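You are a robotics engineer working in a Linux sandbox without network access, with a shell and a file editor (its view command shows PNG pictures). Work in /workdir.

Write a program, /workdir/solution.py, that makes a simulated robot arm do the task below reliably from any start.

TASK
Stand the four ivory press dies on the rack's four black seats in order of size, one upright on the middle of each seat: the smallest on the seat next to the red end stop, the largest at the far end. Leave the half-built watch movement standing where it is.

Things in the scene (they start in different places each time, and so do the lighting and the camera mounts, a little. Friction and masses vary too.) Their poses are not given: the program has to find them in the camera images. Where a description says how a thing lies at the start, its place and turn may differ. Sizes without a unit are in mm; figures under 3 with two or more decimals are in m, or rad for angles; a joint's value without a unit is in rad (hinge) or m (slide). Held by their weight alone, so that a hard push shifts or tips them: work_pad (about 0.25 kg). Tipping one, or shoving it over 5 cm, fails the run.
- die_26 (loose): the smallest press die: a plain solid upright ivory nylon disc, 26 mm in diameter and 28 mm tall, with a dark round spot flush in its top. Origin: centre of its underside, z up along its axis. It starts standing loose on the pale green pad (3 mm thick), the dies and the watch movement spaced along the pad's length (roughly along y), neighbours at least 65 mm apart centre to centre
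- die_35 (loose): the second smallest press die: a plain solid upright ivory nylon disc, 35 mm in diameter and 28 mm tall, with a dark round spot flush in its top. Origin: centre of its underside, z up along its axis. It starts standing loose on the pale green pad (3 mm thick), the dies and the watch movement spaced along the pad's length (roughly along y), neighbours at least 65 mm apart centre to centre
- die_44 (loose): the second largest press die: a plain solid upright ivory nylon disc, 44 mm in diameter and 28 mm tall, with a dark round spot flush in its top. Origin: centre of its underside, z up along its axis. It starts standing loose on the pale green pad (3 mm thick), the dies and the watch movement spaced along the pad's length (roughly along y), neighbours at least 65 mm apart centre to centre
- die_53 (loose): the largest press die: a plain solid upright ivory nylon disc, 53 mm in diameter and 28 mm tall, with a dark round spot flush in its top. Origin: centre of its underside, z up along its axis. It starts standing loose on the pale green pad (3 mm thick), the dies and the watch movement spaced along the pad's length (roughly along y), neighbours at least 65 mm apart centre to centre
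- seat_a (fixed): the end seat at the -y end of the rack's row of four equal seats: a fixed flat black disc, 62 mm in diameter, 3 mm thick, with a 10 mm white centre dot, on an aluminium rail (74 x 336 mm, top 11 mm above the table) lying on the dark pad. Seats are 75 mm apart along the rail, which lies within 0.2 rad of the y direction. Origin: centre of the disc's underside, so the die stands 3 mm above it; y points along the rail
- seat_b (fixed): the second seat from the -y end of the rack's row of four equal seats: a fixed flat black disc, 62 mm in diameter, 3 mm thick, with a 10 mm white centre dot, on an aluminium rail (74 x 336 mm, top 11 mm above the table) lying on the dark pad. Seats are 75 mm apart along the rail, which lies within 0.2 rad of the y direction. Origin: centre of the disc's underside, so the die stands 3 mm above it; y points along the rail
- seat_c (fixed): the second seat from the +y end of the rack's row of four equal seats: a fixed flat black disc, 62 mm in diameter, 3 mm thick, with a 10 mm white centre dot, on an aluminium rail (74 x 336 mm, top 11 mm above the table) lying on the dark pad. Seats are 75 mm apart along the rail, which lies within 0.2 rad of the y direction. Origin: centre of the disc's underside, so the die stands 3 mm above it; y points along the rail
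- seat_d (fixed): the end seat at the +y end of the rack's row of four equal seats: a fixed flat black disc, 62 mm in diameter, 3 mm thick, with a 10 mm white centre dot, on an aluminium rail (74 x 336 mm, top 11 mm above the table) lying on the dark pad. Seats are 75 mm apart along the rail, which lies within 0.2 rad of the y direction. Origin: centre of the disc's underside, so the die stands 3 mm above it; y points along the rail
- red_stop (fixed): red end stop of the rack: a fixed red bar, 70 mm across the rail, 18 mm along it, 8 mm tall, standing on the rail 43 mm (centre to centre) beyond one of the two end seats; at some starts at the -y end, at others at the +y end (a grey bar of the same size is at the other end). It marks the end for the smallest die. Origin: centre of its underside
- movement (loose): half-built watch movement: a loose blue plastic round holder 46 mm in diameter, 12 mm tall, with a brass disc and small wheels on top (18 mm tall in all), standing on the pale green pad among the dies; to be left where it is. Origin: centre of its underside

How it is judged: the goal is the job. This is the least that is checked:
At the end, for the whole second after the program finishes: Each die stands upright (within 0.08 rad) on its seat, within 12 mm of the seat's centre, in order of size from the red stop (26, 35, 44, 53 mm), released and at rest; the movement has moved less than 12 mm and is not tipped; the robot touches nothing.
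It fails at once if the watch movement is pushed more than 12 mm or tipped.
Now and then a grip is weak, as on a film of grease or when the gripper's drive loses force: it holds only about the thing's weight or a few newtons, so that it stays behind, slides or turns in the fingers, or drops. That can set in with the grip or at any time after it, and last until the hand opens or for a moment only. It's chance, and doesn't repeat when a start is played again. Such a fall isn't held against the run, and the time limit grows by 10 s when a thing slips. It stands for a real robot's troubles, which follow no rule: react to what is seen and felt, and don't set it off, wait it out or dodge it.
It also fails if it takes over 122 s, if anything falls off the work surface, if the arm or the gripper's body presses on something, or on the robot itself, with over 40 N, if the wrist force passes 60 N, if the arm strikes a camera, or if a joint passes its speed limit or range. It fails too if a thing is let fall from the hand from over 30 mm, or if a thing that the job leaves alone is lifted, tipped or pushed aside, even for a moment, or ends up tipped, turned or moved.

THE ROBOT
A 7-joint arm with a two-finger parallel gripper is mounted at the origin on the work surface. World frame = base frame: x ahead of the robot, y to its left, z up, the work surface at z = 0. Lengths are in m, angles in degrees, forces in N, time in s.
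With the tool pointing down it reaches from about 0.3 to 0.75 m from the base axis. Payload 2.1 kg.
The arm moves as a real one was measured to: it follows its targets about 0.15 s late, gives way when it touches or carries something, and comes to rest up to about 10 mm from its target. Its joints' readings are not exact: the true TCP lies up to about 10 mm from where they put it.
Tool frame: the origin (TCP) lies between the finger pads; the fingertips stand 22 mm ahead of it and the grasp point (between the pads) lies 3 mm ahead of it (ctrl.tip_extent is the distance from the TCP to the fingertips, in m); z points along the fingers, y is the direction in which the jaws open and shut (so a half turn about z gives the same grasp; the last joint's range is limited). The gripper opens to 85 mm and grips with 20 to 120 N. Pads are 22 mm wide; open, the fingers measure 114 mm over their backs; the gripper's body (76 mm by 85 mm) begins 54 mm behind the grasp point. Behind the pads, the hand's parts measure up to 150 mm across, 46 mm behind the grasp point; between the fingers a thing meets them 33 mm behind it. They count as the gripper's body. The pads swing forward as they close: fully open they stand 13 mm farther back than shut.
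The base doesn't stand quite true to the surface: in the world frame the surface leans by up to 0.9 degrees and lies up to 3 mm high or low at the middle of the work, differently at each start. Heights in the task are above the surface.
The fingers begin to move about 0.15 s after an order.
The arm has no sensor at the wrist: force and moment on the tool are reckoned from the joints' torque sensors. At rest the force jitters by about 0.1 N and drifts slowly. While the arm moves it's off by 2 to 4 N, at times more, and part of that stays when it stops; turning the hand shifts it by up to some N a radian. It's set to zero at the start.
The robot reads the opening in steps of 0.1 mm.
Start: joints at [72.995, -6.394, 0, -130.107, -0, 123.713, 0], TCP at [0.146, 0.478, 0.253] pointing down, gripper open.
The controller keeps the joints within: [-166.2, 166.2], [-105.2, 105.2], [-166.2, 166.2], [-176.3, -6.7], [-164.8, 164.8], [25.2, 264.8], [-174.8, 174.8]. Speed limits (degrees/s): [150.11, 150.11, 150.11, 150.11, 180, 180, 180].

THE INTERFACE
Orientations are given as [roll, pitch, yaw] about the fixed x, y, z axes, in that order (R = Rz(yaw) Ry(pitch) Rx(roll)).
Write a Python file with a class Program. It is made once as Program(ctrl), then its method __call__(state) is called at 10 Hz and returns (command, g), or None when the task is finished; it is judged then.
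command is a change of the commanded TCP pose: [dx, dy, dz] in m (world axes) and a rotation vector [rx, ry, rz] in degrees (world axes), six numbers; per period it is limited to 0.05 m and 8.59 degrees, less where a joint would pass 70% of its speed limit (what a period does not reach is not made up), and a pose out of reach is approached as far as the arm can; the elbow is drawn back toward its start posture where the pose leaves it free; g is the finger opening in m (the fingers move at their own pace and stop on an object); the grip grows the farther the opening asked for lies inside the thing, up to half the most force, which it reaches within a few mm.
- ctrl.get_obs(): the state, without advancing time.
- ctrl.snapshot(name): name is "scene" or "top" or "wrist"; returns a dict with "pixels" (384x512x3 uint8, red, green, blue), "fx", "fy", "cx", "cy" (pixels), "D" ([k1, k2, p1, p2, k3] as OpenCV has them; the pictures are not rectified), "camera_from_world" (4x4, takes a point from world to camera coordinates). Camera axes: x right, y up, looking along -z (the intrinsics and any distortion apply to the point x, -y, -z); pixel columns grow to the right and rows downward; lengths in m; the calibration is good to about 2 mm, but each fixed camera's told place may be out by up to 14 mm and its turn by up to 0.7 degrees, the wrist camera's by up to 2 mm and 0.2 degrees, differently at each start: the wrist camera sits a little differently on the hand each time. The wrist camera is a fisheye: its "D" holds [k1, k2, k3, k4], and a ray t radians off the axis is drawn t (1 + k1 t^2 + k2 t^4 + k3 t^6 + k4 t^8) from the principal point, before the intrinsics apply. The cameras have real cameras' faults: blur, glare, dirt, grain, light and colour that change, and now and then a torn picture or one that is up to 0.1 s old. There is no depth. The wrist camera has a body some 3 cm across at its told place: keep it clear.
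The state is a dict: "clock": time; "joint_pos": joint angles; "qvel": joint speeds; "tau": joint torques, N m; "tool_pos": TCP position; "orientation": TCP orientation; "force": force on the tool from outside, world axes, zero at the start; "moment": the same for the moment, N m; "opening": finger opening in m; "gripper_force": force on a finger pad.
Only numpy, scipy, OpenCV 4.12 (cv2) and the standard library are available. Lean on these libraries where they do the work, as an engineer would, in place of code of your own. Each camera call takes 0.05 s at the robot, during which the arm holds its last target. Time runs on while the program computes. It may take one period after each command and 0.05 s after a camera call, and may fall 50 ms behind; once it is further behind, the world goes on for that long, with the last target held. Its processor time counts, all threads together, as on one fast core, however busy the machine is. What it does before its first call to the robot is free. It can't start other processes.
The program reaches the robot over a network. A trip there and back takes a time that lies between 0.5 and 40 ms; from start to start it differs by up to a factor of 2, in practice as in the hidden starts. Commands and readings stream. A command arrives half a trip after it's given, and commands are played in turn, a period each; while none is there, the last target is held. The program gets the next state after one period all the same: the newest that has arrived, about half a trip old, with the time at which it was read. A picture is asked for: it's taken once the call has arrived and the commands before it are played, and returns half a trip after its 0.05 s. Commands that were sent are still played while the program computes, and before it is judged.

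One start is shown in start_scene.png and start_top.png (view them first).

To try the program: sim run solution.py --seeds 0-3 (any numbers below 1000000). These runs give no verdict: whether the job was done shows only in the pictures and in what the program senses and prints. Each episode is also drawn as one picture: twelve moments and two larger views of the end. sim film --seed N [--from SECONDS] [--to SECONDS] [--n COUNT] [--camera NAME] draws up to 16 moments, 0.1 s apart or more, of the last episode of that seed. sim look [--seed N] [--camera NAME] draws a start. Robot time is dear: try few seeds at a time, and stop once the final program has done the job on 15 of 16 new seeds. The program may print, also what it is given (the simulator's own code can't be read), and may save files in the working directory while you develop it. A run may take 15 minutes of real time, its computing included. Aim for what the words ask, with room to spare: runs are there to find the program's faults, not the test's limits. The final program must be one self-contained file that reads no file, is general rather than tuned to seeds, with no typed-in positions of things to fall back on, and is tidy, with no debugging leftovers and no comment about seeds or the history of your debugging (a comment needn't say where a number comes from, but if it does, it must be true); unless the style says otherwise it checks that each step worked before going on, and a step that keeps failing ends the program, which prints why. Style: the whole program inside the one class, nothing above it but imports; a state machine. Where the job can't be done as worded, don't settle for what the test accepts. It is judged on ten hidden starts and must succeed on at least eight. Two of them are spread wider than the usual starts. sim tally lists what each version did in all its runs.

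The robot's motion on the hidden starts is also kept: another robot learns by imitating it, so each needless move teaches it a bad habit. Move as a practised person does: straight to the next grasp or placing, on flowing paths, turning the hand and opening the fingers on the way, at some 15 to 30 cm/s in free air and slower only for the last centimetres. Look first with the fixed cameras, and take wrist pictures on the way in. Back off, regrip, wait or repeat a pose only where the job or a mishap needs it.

View /workdir/start_scene.png

View /workdir/start_top.png

```bash
cd /workdir; ls -la; sim --help; sim run --help; sim look --help; sim film --help; nproc; python3 -V
```

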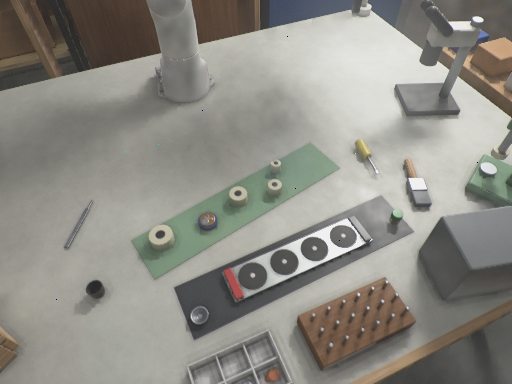

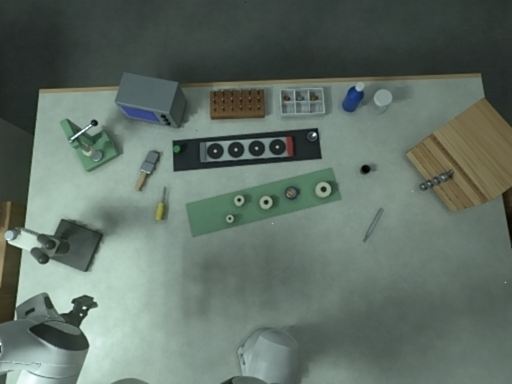

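```text
total 472
drwxr-xr-x  3 agent agent   4096 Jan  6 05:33 .
drwxr-xr-x 23 root  root    4096 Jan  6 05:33 ..
drwxr-xr-x  2 agent agent   4096 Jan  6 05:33 pics
-rw-r--r--  1 agent agent 247507 Jan  1  1970 start_scene.png
-rw-r--r--  1 agent agent 221150 Jan  1  1970 start_top.png
usage: sim [-h] {run,look,film,tally} ...

positional arguments:
  {run,look,film,tally}

options:
  -h, --help            show this help message and exit
usage: sim run [-h] [--seeds SEEDS] [--film] program

positional arguments:
  program

options:
  -h, --help     show this help message and exit
  --seeds SEEDS
  --film
usage: sim look [-h] [--seed SEED] [--camera CAMERA]

options:
  -h, --help       show this help message and exit
  --seed SEED
  --camera CAMERA
usage: sim film [-h] [--seed SEED] [--from START] [--to STOP] [--n N]
                [--camera CAMERA]

options:
  -h, --help       show this help message and exit
  --seed SEED
  --from START
  --to STOP
  --n N
  --camera CAMERA
4
Python 3.13.15
```

```bash
cd /workdir; mkdir -p d; cat > probe.py <<'E'
import numpy as np, pickle, time, os
from scipy.spatial.transform import Rotation as R
class Program:
    def __init__(s, ctrl):
        s.c=ctrl; s.k=0; s.log=[]; s.snaps=[]
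        print(ctrl.tip_extent, [a for a in dir(ctrl) if not a.startswith('_')])
        st=ctrl.get_obs(); print(st)
        for n in ('scene','top','wrist'):
            d=ctrl.snapshot(n); s.snaps.append((n,d,ctrl.get_obs())); print(n,{k:v for k,v in d.items() if k!='pixels'})
        s.p=np.array(st['tool_pos']); s.R=R.from_euler('xyz',st['orientation'],degrees=True)
        s.plan=[]
        def seg(p,yaw,n,hold):
            p=np.array(p); Rn=R.from_euler('xyz',[180,0,yaw],degrees=True)
            rv=(Rn*s.R.inv()).as_rotvec(degrees=True)
            u=np.linspace(0,1,n+1); u=3*u**2-2*u**3
            for a in np.diff(u): s.plan.append(np.r_[(p-s.p)*a,rv*a])
            s.plan+= [np.zeros(6)]*hold+['snap']
            s.p=p; s.R=Rn
        y0=st['orientation'][2]
        seg([0.45,0.1,0.22],y0-40,22,8)
        seg([0.45,-0.1,0.15],y0-73,14,8)
        seg([0.45,0.0,0.10],y0-73,10,8)
        seg([0.60,0.0,0.12],y0-73,10,8)
        s.cmd=np.array(st['tool_pos'])
    def __call__(s,st):
        s.log.append((st,s.cmd.copy()))
        while s.plan and isinstance(s.plan[0],str):
            s.plan.pop(0)
            for n in ('wrist','top','scene'):
                d=s.c.snapshot(n); s.snaps.append((n,d,s.c.get_obs()))
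        if not s.plan:
            pickle.dump((s.log,s.snaps),open('/workdir/d/probe_%d.pkl'%len(os.listdir('/workdir/d')),'wb')); return None
        c=s.plan.pop(0); s.cmd=s.cmd+c[:3]
        return c,0.085
E
sim run probe.py --seeds 0; ls d pics
```

```text
seed 0: ran (11.09 s)
  peaks (forces smoothed over 0.04 s; joint_speed as a share of its limit): {'wrist_N': 1.06, 'joint_speed': 0.3}
  printed:
    0.022 ['PlanningError', 'get_obs', 'snapshot', 'tip_extent']
    {'clock': 0.0, 'joint_pos': array([ 7.29946925e+01, -6.43530873e+00,  2.86990779e-04, -1.30196758e+02,
           -7.36910354e-06,  1.23714045e+02,  2.68957952e-04]), 'qvel': array([-0.04008413, -0.03473032, -0.02482284, -0.01429761,  0.00300772,
            0.09931498,  0.01125846]), 'tau': array([ -0.12958857, -27.05586616,  -0.16944238,  23.01257154,
             0.65529687,   2.43655515,   0.09858568]), 'tool_pos': array([0.14606364, 0.47760269, 0.2529672 ]), 'orientation': array([1.79999961e+02, 4.74039901e-02, 7.29947128e+01]), 'force': array([0., 0., 0.]), 'moment': array([-0.00223334, -0.00144461, -0.0033593 ]), 'gripper_force': 0.0, 'opening': 0.08542799999999999}
    scene {'fx': 370.9653333333333, 'fy': 371.09866666666665, 'cx': 257.036, 'cy': 191.57466666666667, 'D': array([ 8.700e-03, -5.664e-02, -3.500e-04,  8.000e-05,  3.764e-02]), 'camera_from_world': array([[ 0.34895736,  0.93701917,  0.01496102, -0.18933933],
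           [-0.75027349,  0.26977382,  0.60358246,  0.35018469],
           [ 0.56153224, -0.2218494 ,  0.7971602 , -1.18854102],
           [ 0.        ,  0.        ,  0.        ,  1.        ]])}
    top {'fx': 341.26933333333335, 'fy': 341.26933333333335, 'cx': 255.5, 'cy': 191.5, 'D': array([-0.05,  0.06,  0.  ,  0.  ,  0.  ]), 'camera_from_world': array([[-0.03081098, -0.99946326, -0.01112984,  0.01342014],
           [ 0.97721603, -0.0324609 ,  0.20975014, -0.52555296],
           [-0.20999884, -0.00441365,  0.97769167, -1.07829859],
           [ 0.        ,  0.        ,  0.        ,  1.        ]])}
    wrist {'fx': 239.95520000000002, 'fy': 239.9584, 'cx': 252.5688, 'cy': 200.2584, 'D': array([-2.335e-02, -2.700e-04, -9.000e-05, -5.200e-04]), 'camera_from_world': array([[-9.56315546e-01,  2.92336087e-01, -4.33595918e-04,
             1.74489807e-02],
           [-2.79963212e-01, -9.16265237e-01, -2.86493656e-01,
             5.15014198e-01],
           [-8.41497232e-02, -2.73856946e-01,  9.58082041e-01,
            -2.35996965e-01],
           [ 0.00000000e+00,  0.00000000e+00,  0.00000000e+00,
             1.00000000e+00]])}
seed 0 drawn, picture: /workdir/pics/film_1_0.png
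1 run
d:
probe_0.pkl

pics:
film_1_0.png
```

```bash
cd /workdir; cat > v.py <<'E'
import pickle,cv2,numpy as np
from scipy.spatial.transform import Rotation as R
np.set_printoptions(precision=4,suppress=True,linewidth=200)
log,sn=pickle.load(open('d/probe_0.pkl','rb'))
w=[cv2.resize(d['pixels'][...,::-1],None,fx=1.5,fy=1.5) for n,d,s in sn if n=='wrist']
cv2.imwrite('d/w.png',np.vstack([np.hstack(w[1:3]),np.hstack(w[3:5])]))
cv2.imwrite('d/w0.png',w[0])
cv2.imwrite('d/t.png',np.vstack([cv2.resize(sn[1][1]['pixels'][100:260,140:380,::-1],None,fx=4,fy=4,interpolation=cv2.INTER_CUBIC),cv2.resize(sn[0][1]['pixels'][120:340,110:430,::-1],None,fx=3,fy=3,interpolation=cv2.INTER_CUBIC)]))
for n,d,s in sn:
    W=np.linalg.inv(d['camera_from_world'])
    if n=='wrist':
        T=np.eye(4);T[:3,:3]=R.from_euler('xyz',s['orientation'],degrees=True).as_matrix();T[:3,3]=s['tool_pos']
        print(np.linalg.inv(T)@W, s['clock'])
    else: print(n,W[:3,3])
for s,c in log: print('%.2f'%s['clock'],c,s['tool_pos']-c,s['orientation'],s['force'],s['joint_pos'][6])
E
python3 v.py
```

View /workdir/d/w.png

View /workdir/d/t.png

View /workdir/pics/film_1_0.png

```text
scene [ 0.9962 -0.1807  0.7389]
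top [ 0.2876 -0.0084  1.1646]
[[-0.0001 -0.9578 -0.2873 -0.0737]
 [-1.      0.0002 -0.0004  0.0172]
 [ 0.0004  0.2873 -0.9578 -0.1206]
 [ 0.      0.      0.      1.    ]] 0.1917
[[-0.0001 -0.9578 -0.2875 -0.0737]
 [-1.      0.0002 -0.0003  0.0173]
 [ 0.0004  0.2875 -0.9578 -0.1207]
 [ 0.      0.      0.      1.    ]] 3.2583
top [ 0.2876 -0.0084  1.1646]
scene [ 0.9962 -0.1807  0.7389]
[[-0.0003 -0.9579 -0.2872 -0.0737]
 [-1.      0.0004 -0.0003  0.0173]
 [ 0.0004  0.2872 -0.9579 -0.1206]
 [ 0.      0.      0.      1.    ]] 5.6583
top [ 0.2876 -0.0084  1.1646]
scene [ 0.9962 -0.1807  0.7389]
[[-0.0001 -0.9578 -0.2873 -0.0737]
 [-1.      0.0002 -0.0004  0.0173]
 [ 0.0004  0.2873 -0.9578 -0.1206]
 [ 0.      0.      0.      1.    ]] 7.65
top [ 0.2876 -0.0084  1.1646]
scene [ 0.9962 -0.1807  0.7389]
[[-0.0001 -0.9578 -0.2873 -0.0737]
 [-1.      0.0003 -0.0006  0.0172]
 [ 0.0006  0.2873 -0.9578 -0.1206]
 [ 0.      0.      0.      1.    ]] 9.65
top [ 0.2876 -0.0084  1.1646]
scene [ 0.9962 -0.1807  0.7389]
0.19 [0.1461 0.4776 0.253 ] [ 0. -0. -0.] [179.9999   0.0476  72.995 ] [ 0.0163 -0.0812  0.0528] -0.00031596274768393655
0.29 [0.1479 0.4753 0.2528] [-0.0018  0.0023  0.0002] [-179.9999    0.0472   72.9946] [-0.0045 -0.2852 -0.0495] 1.6564162652540836e-05
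0.39 [0.1531 0.4688 0.2522] [-0.0069  0.0086  0.0006] [-179.9966    0.0621   72.9648] [-0.3735  0.0263  0.4812] -5.562622424625555e-05
0.49 [0.1615 0.4585 0.2513] [-0.0127  0.017   0.0003] [-179.9691    0.2258   72.6231] [-1.9882  0.9047 -0.9217] -1.8626201136565124e-05
0.59 [0.1726 0.4447 0.2501] [-0.0168  0.0251 -0.0014] [-179.9079    0.6026   71.6496] [-1.2604  2.1084 -2.6843] -0.00016375249450264215
0.69 [0.186  0.428  0.2486] [-0.0195  0.0316 -0.0027] [-179.8002    1.0159   70.0612] [-2.3533  2.0777 -1.296 ] -0.012831295026473434
0.79 [0.2016 0.4087 0.2469] [-0.0217  0.0364 -0.0027] [-179.657     1.3227   68.2386] [-0.9007  2.5092 -0.4142] -0.25451562969169905
0.89 [0.2188 0.3872 0.2451] [-0.0237  0.0395 -0.0016] [-179.607     1.5396   66.2845] [-0.7729  2.1222 -2.8269] -0.6491921311936475
0.99 [0.2374 0.3641 0.2431] [-0.0256  0.0411 -0.0005] [-179.602     1.7337   64.1434] [ 1.0955  1.8313 -1.5008] -1.1358156373630373
1.09 [0.257  0.3397 0.2409] [-0.0273  0.0418  0.0004] [-179.6004    1.9365   61.8151] [-0.5197  0.4472 -0.8845] -1.72906503540312
1.19 [0.2774 0.3145 0.2387] [-0.0288  0.0418  0.0009] [-179.5886    2.1322   59.3268] [ 0.4373  1.783  -1.2052] -2.445585778463596
1.29 [0.298  0.2888 0.2365] [-0.0298  0.0416  0.0012] [-179.5681    2.1766   56.7181] [-1.2109 -0.4778 -0.2431] -3.293764295654266
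1.39 [0.3187 0.2631 0.2342] [-0.0303  0.0411  0.0014] [-179.5407    2.0937   54.0337] [ 0.8131  1.7915 -2.819 ] -4.2727237936890665
1.49 [0.339  0.2379 0.232 ] [-0.0304  0.04    0.0015] [-179.5077    1.9496   51.3198] [ 1.336   0.2097 -1.2178] -5.37180867852785
1.59 [0.3587 0.2135 0.2299] [-0.0302  0.0385  0.0017] [-179.4728    1.7677   48.6196] [ 0.9697  1.2677 -0.8197] -6.570749985227796
1.69 [0.3773 0.1904 0.2279] [-0.0298  0.0364  0.0022] [-179.4175    1.5207   45.983 ] [ 0.0825 -0.5246 -1.4667] -7.835797425158998
1.79 [0.3945 0.1689 0.226 ] [-0.03    0.0334  0.0035] [-179.2969    1.1071   43.4587] [ 1.8364  0.0093 -1.1206] -9.111658304298569
1.89 [0.41   0.1496 0.2243] [-0.0306  0.0299  0.0044] [-179.1306    0.5908   41.0839] [ 2.29    0.22   -0.9508] -10.367574141029683
1.99 [0.4235 0.1329 0.2229] [-0.03    0.0261  0.0048] [-179.0308    0.1718   38.9071] [ 1.845  -0.8154 -1.796 ] -11.575077275881453
2.09 [0.4346 0.1191 0.2217] [-0.0272  0.0216  0.0049] [-179.1757   -0.0445   37.0146] [ 1.074  -0.1893 -1.7995] -12.629607749048814
2.19 [0.4429 0.1088 0.2208] [-0.0227  0.0163  0.0043] [-179.5092   -0.0407   35.4428] [ 2.4603 -1.5097  0.3952] -13.48634160567354
2.29 [0.4482 0.1023 0.2202] [-0.0173  0.0101  0.0033] [-179.9283    0.1219   34.2162] [ 1.1468 -0.0302 -0.6054] -14.133865095405016
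2.39 [0.45 0.1  0.22] [-0.0112  0.0031  0.0019] [179.6793   0.3535  33.3428] [ 1.299  -0.9857 -1.7813] -14.572906787708748
2.49 [0.45 0.1  0.22] [-0.0065 -0.0022  0.0007] [179.5437   0.5433  32.7804] [ 2.4283 -2.0608 -2.3989] -14.894132242175012
2.59 [0.45 0.1  0.22] [-0.0046 -0.0035  0.0001] [179.5523   0.6301  32.5428] [ 2.982  -1.3058 -0.8786] -15.070210726887082
2.69 [0.45 0.1  0.22] [-0.0045 -0.0024  0.0001] [179.552    0.6409  32.521 ] [ 2.4426 -1.6542 -1.1179] -15.08517955246456
2.79 [0.45 0.1  0.22] [-0.0046 -0.0014  0.0006] [179.5247   0.6036  32.531 ] [ 2.2991 -1.4531 -1.2748] -15.096195005838583
2.89 [0.45 0.1  0.22] [-0.0046 -0.0013  0.001 ] [179.5045   0.5695  32.5136] [ 2.4239 -1.941  -1.2489] -15.200060821877912
2.99 [0.45 0.1  0.22] [-0.0045 -0.0017  0.0012] [179.5018   0.5565  32.49  ] [ 2.8113 -1.3782 -1.2839] -15.362923277383153
3.09 [0.45 0.1  0.22] [-0.0045 -0.0019  0.0012] [179.5038   0.5663  32.4786] [ 3.5314 -1.2183 -1.5716] -15.51797226227089
3.19 [0.45 0.1  0.22] [-0.0045 -0.0019  0.0011] [179.502    0.5879  32.4779] [ 3.6284 -1.6327 -1.5986] -15.644876374365788
3.49 [0.45   0.0971 0.219 ] [-0.0046  0.0009  0.0019] [179.4741   0.6421  32.4767] [ 2.5621 -1.1274 -0.8583] -15.872053810364584
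3.59 [0.45   0.0889 0.2161] [-0.0045  0.0081  0.0046] [179.4677   0.6676  32.332 ] [ 2.4548  0.0785 -1.2916] -15.872267458683346
3.69 [0.45   0.0764 0.2117] [-0.0038  0.0162  0.0081] [179.4603   0.7925  31.7572] [ 1.449   0.5949 -1.1544] -15.872271930176009
3.79 [0.45   0.0603 0.2061] [-0.0031  0.0222  0.0108] [179.4944   1.0524  30.5242] [ 2.1559 -0.7065 -0.1874] -15.872492773880014
3.89 [0.45   0.0417 0.1996] [-0.0029  0.0264  0.0123] [179.5293   1.2463  28.7243] [ 2.9602 -0.1275 -0.1489] -15.872259986429025
3.99 [0.45   0.0213 0.1924] [-0.0031  0.0293  0.013 ] [179.5629   1.3537  26.524 ] [1.3537 0.0166 1.105 ] -15.871784414161183
4.09 [0.45  0.    0.185] [-0.0034  0.0308  0.0135] [179.6108   1.3679  23.8362] [ 2.6828  0.0446 -0.891 ] -15.712620769321367
4.19 [ 0.45   -0.0213  0.1776] [-0.0039  0.0309  0.0138] [179.6329   1.3225  20.6734] [ 2.3714 -0.9988 -1.1804] -15.275836121897369
4.29 [ 0.45   -0.0417  0.1704] [-0.0044  0.0298  0.0138] [179.6142   1.2536  17.3062] [ 3.0262 -1.6377 -1.0096] -14.697752997109896
4.39 [ 0.45   -0.0603  0.1639] [-0.0049  0.0278  0.0133] [179.6115   1.1725  13.9115] [ 2.5237 -1.8163 -1.2727] -14.111681631048201
4.49 [ 0.45   -0.0764  0.1583] [-0.0052  0.0246  0.0122] [179.6188   1.0968  10.651 ] [ 3.866  -3.0712  0.2466] -13.581453935937796
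4.59 [ 0.45   -0.0889  0.1539] [-0.0056  0.02    0.0102] [179.633    1.0223   7.6794] [ 2.3673 -3.1003 -0.4705] -13.128980208013786
4.69 [ 0.45   -0.0971  0.151 ] [-0.0063  0.0142  0.0073] [179.6589   0.949    5.1481] [ 3.5512 -2.727  -0.0534] -12.746389350890428
4.79 [ 0.45 -0.1   0.15] [-0.0069  0.0069  0.0037] [179.6907   0.8744   3.1958] [ 1.7739 -3.0323 -1.765 ] -12.428148963429342
4.89 [ 0.45 -0.1   0.15] [-0.007   0.0007  0.0011] [179.7244   0.8208   1.9404] [ 2.9295 -2.7597 -1.4752] -12.201440527340269
4.99 [ 0.45 -0.1   0.15] [-0.0066 -0.0012  0.0005] [179.7581   0.7823   1.3608] [ 2.2762 -3.2368 -1.787 ] -12.010636897594011
5.09 [ 0.45 -0.1   0.15] [-0.0058 -0.0001  0.0009] [179.7698   0.7186   1.1892] [ 2.6447 -3.6677 -1.0789] -11.782139011116726
5.19 [ 0.45 -0.1   0.15] [-0.0054  0.0011  0.0011] [179.7588   0.6902   1.142 ] [ 1.5636 -4.8566 -0.1924] -11.628853018632414
5.29 [ 0.45 -0.1   0.15] [-0.0053  0.0012  0.0012] [179.747    0.6792   1.0996] [ 1.9956 -4.6036 -0.2455] -11.604956908047242
5.39 [ 0.45 -0.1   0.15] [-0.0054  0.0008  0.0013] [179.7326   0.6701   1.021 ] [ 2.2891 -4.0351 -0.4663] -11.604790032397755
5.49 [ 0.45 -0.1   0.15] [-0.0054  0.0005  0.0014] [179.7201   0.6615   0.9619] [ 2.3659 -4.5746 -0.5545] -11.60463002970001
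5.59 [ 0.45 -0.1   0.15] [-0.0053  0.0005  0.0015] [179.7109   0.6525   0.9339] [ 2.1357 -4.5243 -0.6652] -11.604805969580534
5.89 [ 0.45   -0.0972  0.1486] [-0.0053 -0.0023  0.0031] [179.6845   0.6419   0.8831] [ 2.6645 -4.505  -0.9499] -11.604843633899714
5.99 [ 0.45   -0.0896  0.1448] [-0.0052 -0.0091  0.0066] [179.7038   0.6695   0.9321] [ 2.7435 -4.319  -0.3975] -11.60203029664413
6.09 [ 0.45   -0.0784  0.1392] [-0.0048 -0.0163  0.0109] [179.7527   0.8006   1.0194] [ 3.1957 -3.9972 -2.6427] -11.31756815946013
6.19 [ 0.45   -0.0648  0.1324] [-0.0041 -0.0211  0.0141] [179.766    0.9388   1.1174] [ 4.1721 -6.3009  0.1533] -10.477594010592991
6.29 [ 0.45  -0.05   0.125] [-0.0041 -0.0235  0.0151] [179.7331   1.0747   1.2103] [ 3.8402 -3.5898  0.0808] -9.185712019390984
6.39 [ 0.45   -0.0352  0.1176] [-0.0045 -0.0243  0.0146] [179.674    1.1693   1.2667] [ 3.7194 -5.5366 -0.6123] -7.643692580621409
6.49 [ 0.45   -0.0216  0.1108] [-0.0047 -0.0234  0.0135] [179.622   1.198   1.301] [ 2.7606 -4.6012  0.2029] -5.985405723091158
6.59 [ 0.45   -0.0104  0.1052] [-0.0047 -0.0202  0.0117] [179.5806   1.181    1.3253] [ 3.1556 -3.9744  0.0331] -4.304499393534355
6.69 [ 0.45   -0.0028  0.1014] [-0.0045 -0.015   0.0091] [179.5438   1.1483   1.3272] [ 4.0513 -2.796  -1.519 ] -2.7545095731881064
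6.79 [0.45 0.   0.1 ] [-0.0043 -0.0081  0.0054] [179.5091   1.1173   1.2935] [ 1.5106 -3.6841 -0.815 ] -1.5146888424329386
6.89 [0.45 0.   0.1 ] [-0.004  -0.0027  0.0021] [179.477    1.0901   1.2196] [ 2.7976 -2.3119 -0.2522] -0.750486965977807
6.99 [0.45 0.   0.1 ] [-0.0037 -0.0016  0.0009] [179.4624   1.0498   1.1195] [ 2.2987 -3.6279 -0.2721] -0.5005102164624077
7.09 [0.45 0.   0.1 ] [-0.0034 -0.0016  0.001 ] [179.4725   0.9977   1.0704] [ 1.9064 -3.7261 -0.2263] -0.4691457322835705
7.19 [0.45 0.   0.1 ] [-0.0034 -0.0016  0.001 ] [179.4753   0.9787   1.0508] [ 2.1934 -3.2075 -0.1445] -0.454917056855548
7.29 [0.45 0.   0.1 ] [-0.0034 -0.0016  0.001 ] [179.4753   0.976    1.041 ] [ 2.4018 -3.4335 -0.3245] -0.44531970626667167
7.39 [0.45 0.   0.1 ] [-0.0034 -0.0016  0.001 ] [179.4753   0.9756   1.0345] [ 2.5351 -3.4409 -0.337 ] -0.4389904851384848
7.49 [0.45 0.   0.1 ] [-0.0033 -0.0016  0.001 ] [179.4752   0.9752   1.031 ] [ 2.642  -3.6114 -0.4469] -0.43478351593518766
7.59 [0.45 0.   0.1 ] [-0.0033 -0.0015  0.001 ] [179.4754   0.9746   1.0315] [ 2.8231 -3.4838 -0.5487] -0.42808959991686574
7.88 [0.4542 0.     0.1006] [-0.0075 -0.0011  0.0004] [179.4771   0.9734   1.0443] [ 3.3982 -3.1249 -0.8205] -0.3873317383431917
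7.98 [0.4656 0.     0.1021] [-0.0183 -0.0011 -0.0008] [179.4774   0.8638   1.0385] [ 2.7603 -3.5711 -1.0264] -0.38752354964581226
8.08 [0.4824 0.     0.1043] [-0.0304 -0.0011 -0.0007] [179.4679   0.4391   1.0315] [ 2.3263 -2.4577 -1.5012] -0.38736418744077006
8.18 [0.5028 0.     0.107 ] [-0.0378 -0.0011  0.0014] [179.4375  -0.5117   0.9908] [ 1.8304 -4.2934 -0.6251] -0.38738773235532087
8.28 [0.525 0.    0.11 ] [-0.0406 -0.0012  0.0033] [179.3775  -1.6534   0.9175] [ 1.876  -3.0513  0.4066] -0.38745898130018197
8.38 [0.5472 0.     0.113 ] [-0.0413 -0.0014  0.0036] [179.2933  -2.2248   0.8301] [ 0.8419 -2.853  -0.0494] -0.3873896021965938
8.48 [0.5676 0.     0.1157] [-0.0392 -0.0015  0.0031] [179.1993  -2.3708   0.7484] [ 3.6603 -4.4783 -0.2075] -0.3873361139426473
8.58 [0.5844 0.     0.1179] [-0.034  -0.0017  0.0026] [179.1101  -2.3484   0.6828] [ 2.8067 -4.4143 -1.7286] -0.387612686605394
8.68 [0.5958 0.     0.1194] [-0.0257 -0.0018  0.0022] [179.0342  -2.2248   0.6331] [ 2.7689 -3.7885 -1.2406] -0.3877012549088309
8.78 [0.6  0.   0.12] [-0.0142 -0.0019  0.0021] [178.9758  -2.0188   0.5992] [ 3.6902 -4.205   0.363 ] -0.3875873784803938
8.88 [0.6  0.   0.12] [-0.0042 -0.002   0.0015] [178.9381  -1.7344   0.5802] [ 3.2986 -2.814  -0.8495] -0.387386871819565
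8.98 [0.6  0.   0.12] [-0.0002 -0.0021  0.0002] [178.9279  -1.4295   0.5716] [ 2.3397 -5.0633  0.1411] -0.3875266967921905
9.08 [0.6  0.   0.12] [ 0.0002 -0.0021 -0.0006] [178.9482  -1.2238   0.5656] [ 0.9334 -5.5532 -0.3427] -0.3873491551924504
9.18 [0.6  0.   0.12] [ 0.     -0.002  -0.0006] [178.9771  -1.1526   0.5651] [ 1.3492 -5.1993  0.0061] -0.3874416410623265
9.28 [0.6  0.   0.12] [ 0.     -0.0019 -0.0005] [179.0038  -1.135    0.5645] [ 1.3556 -5.2373  0.419 ] -0.3876267192189466
9.38 [0.6  0.   0.12] [ 0.     -0.0018 -0.0005] [179.0286  -1.1286   0.562 ] [ 1.7952 -4.9629 -0.016 ] -0.3875362531597534
9.48 [0.6  0.   0.12] [ 0.     -0.0017 -0.0005] [179.0519  -1.1261   0.5581] [ 1.8181 -5.2657 -0.171 ] -0.387535583091577
9.58 [0.6  0.   0.12] [ 0.     -0.0017 -0.0005] [179.0751  -1.1256   0.5547] [ 1.5756 -5.2995 -0.0412] -0.387559378211107
```

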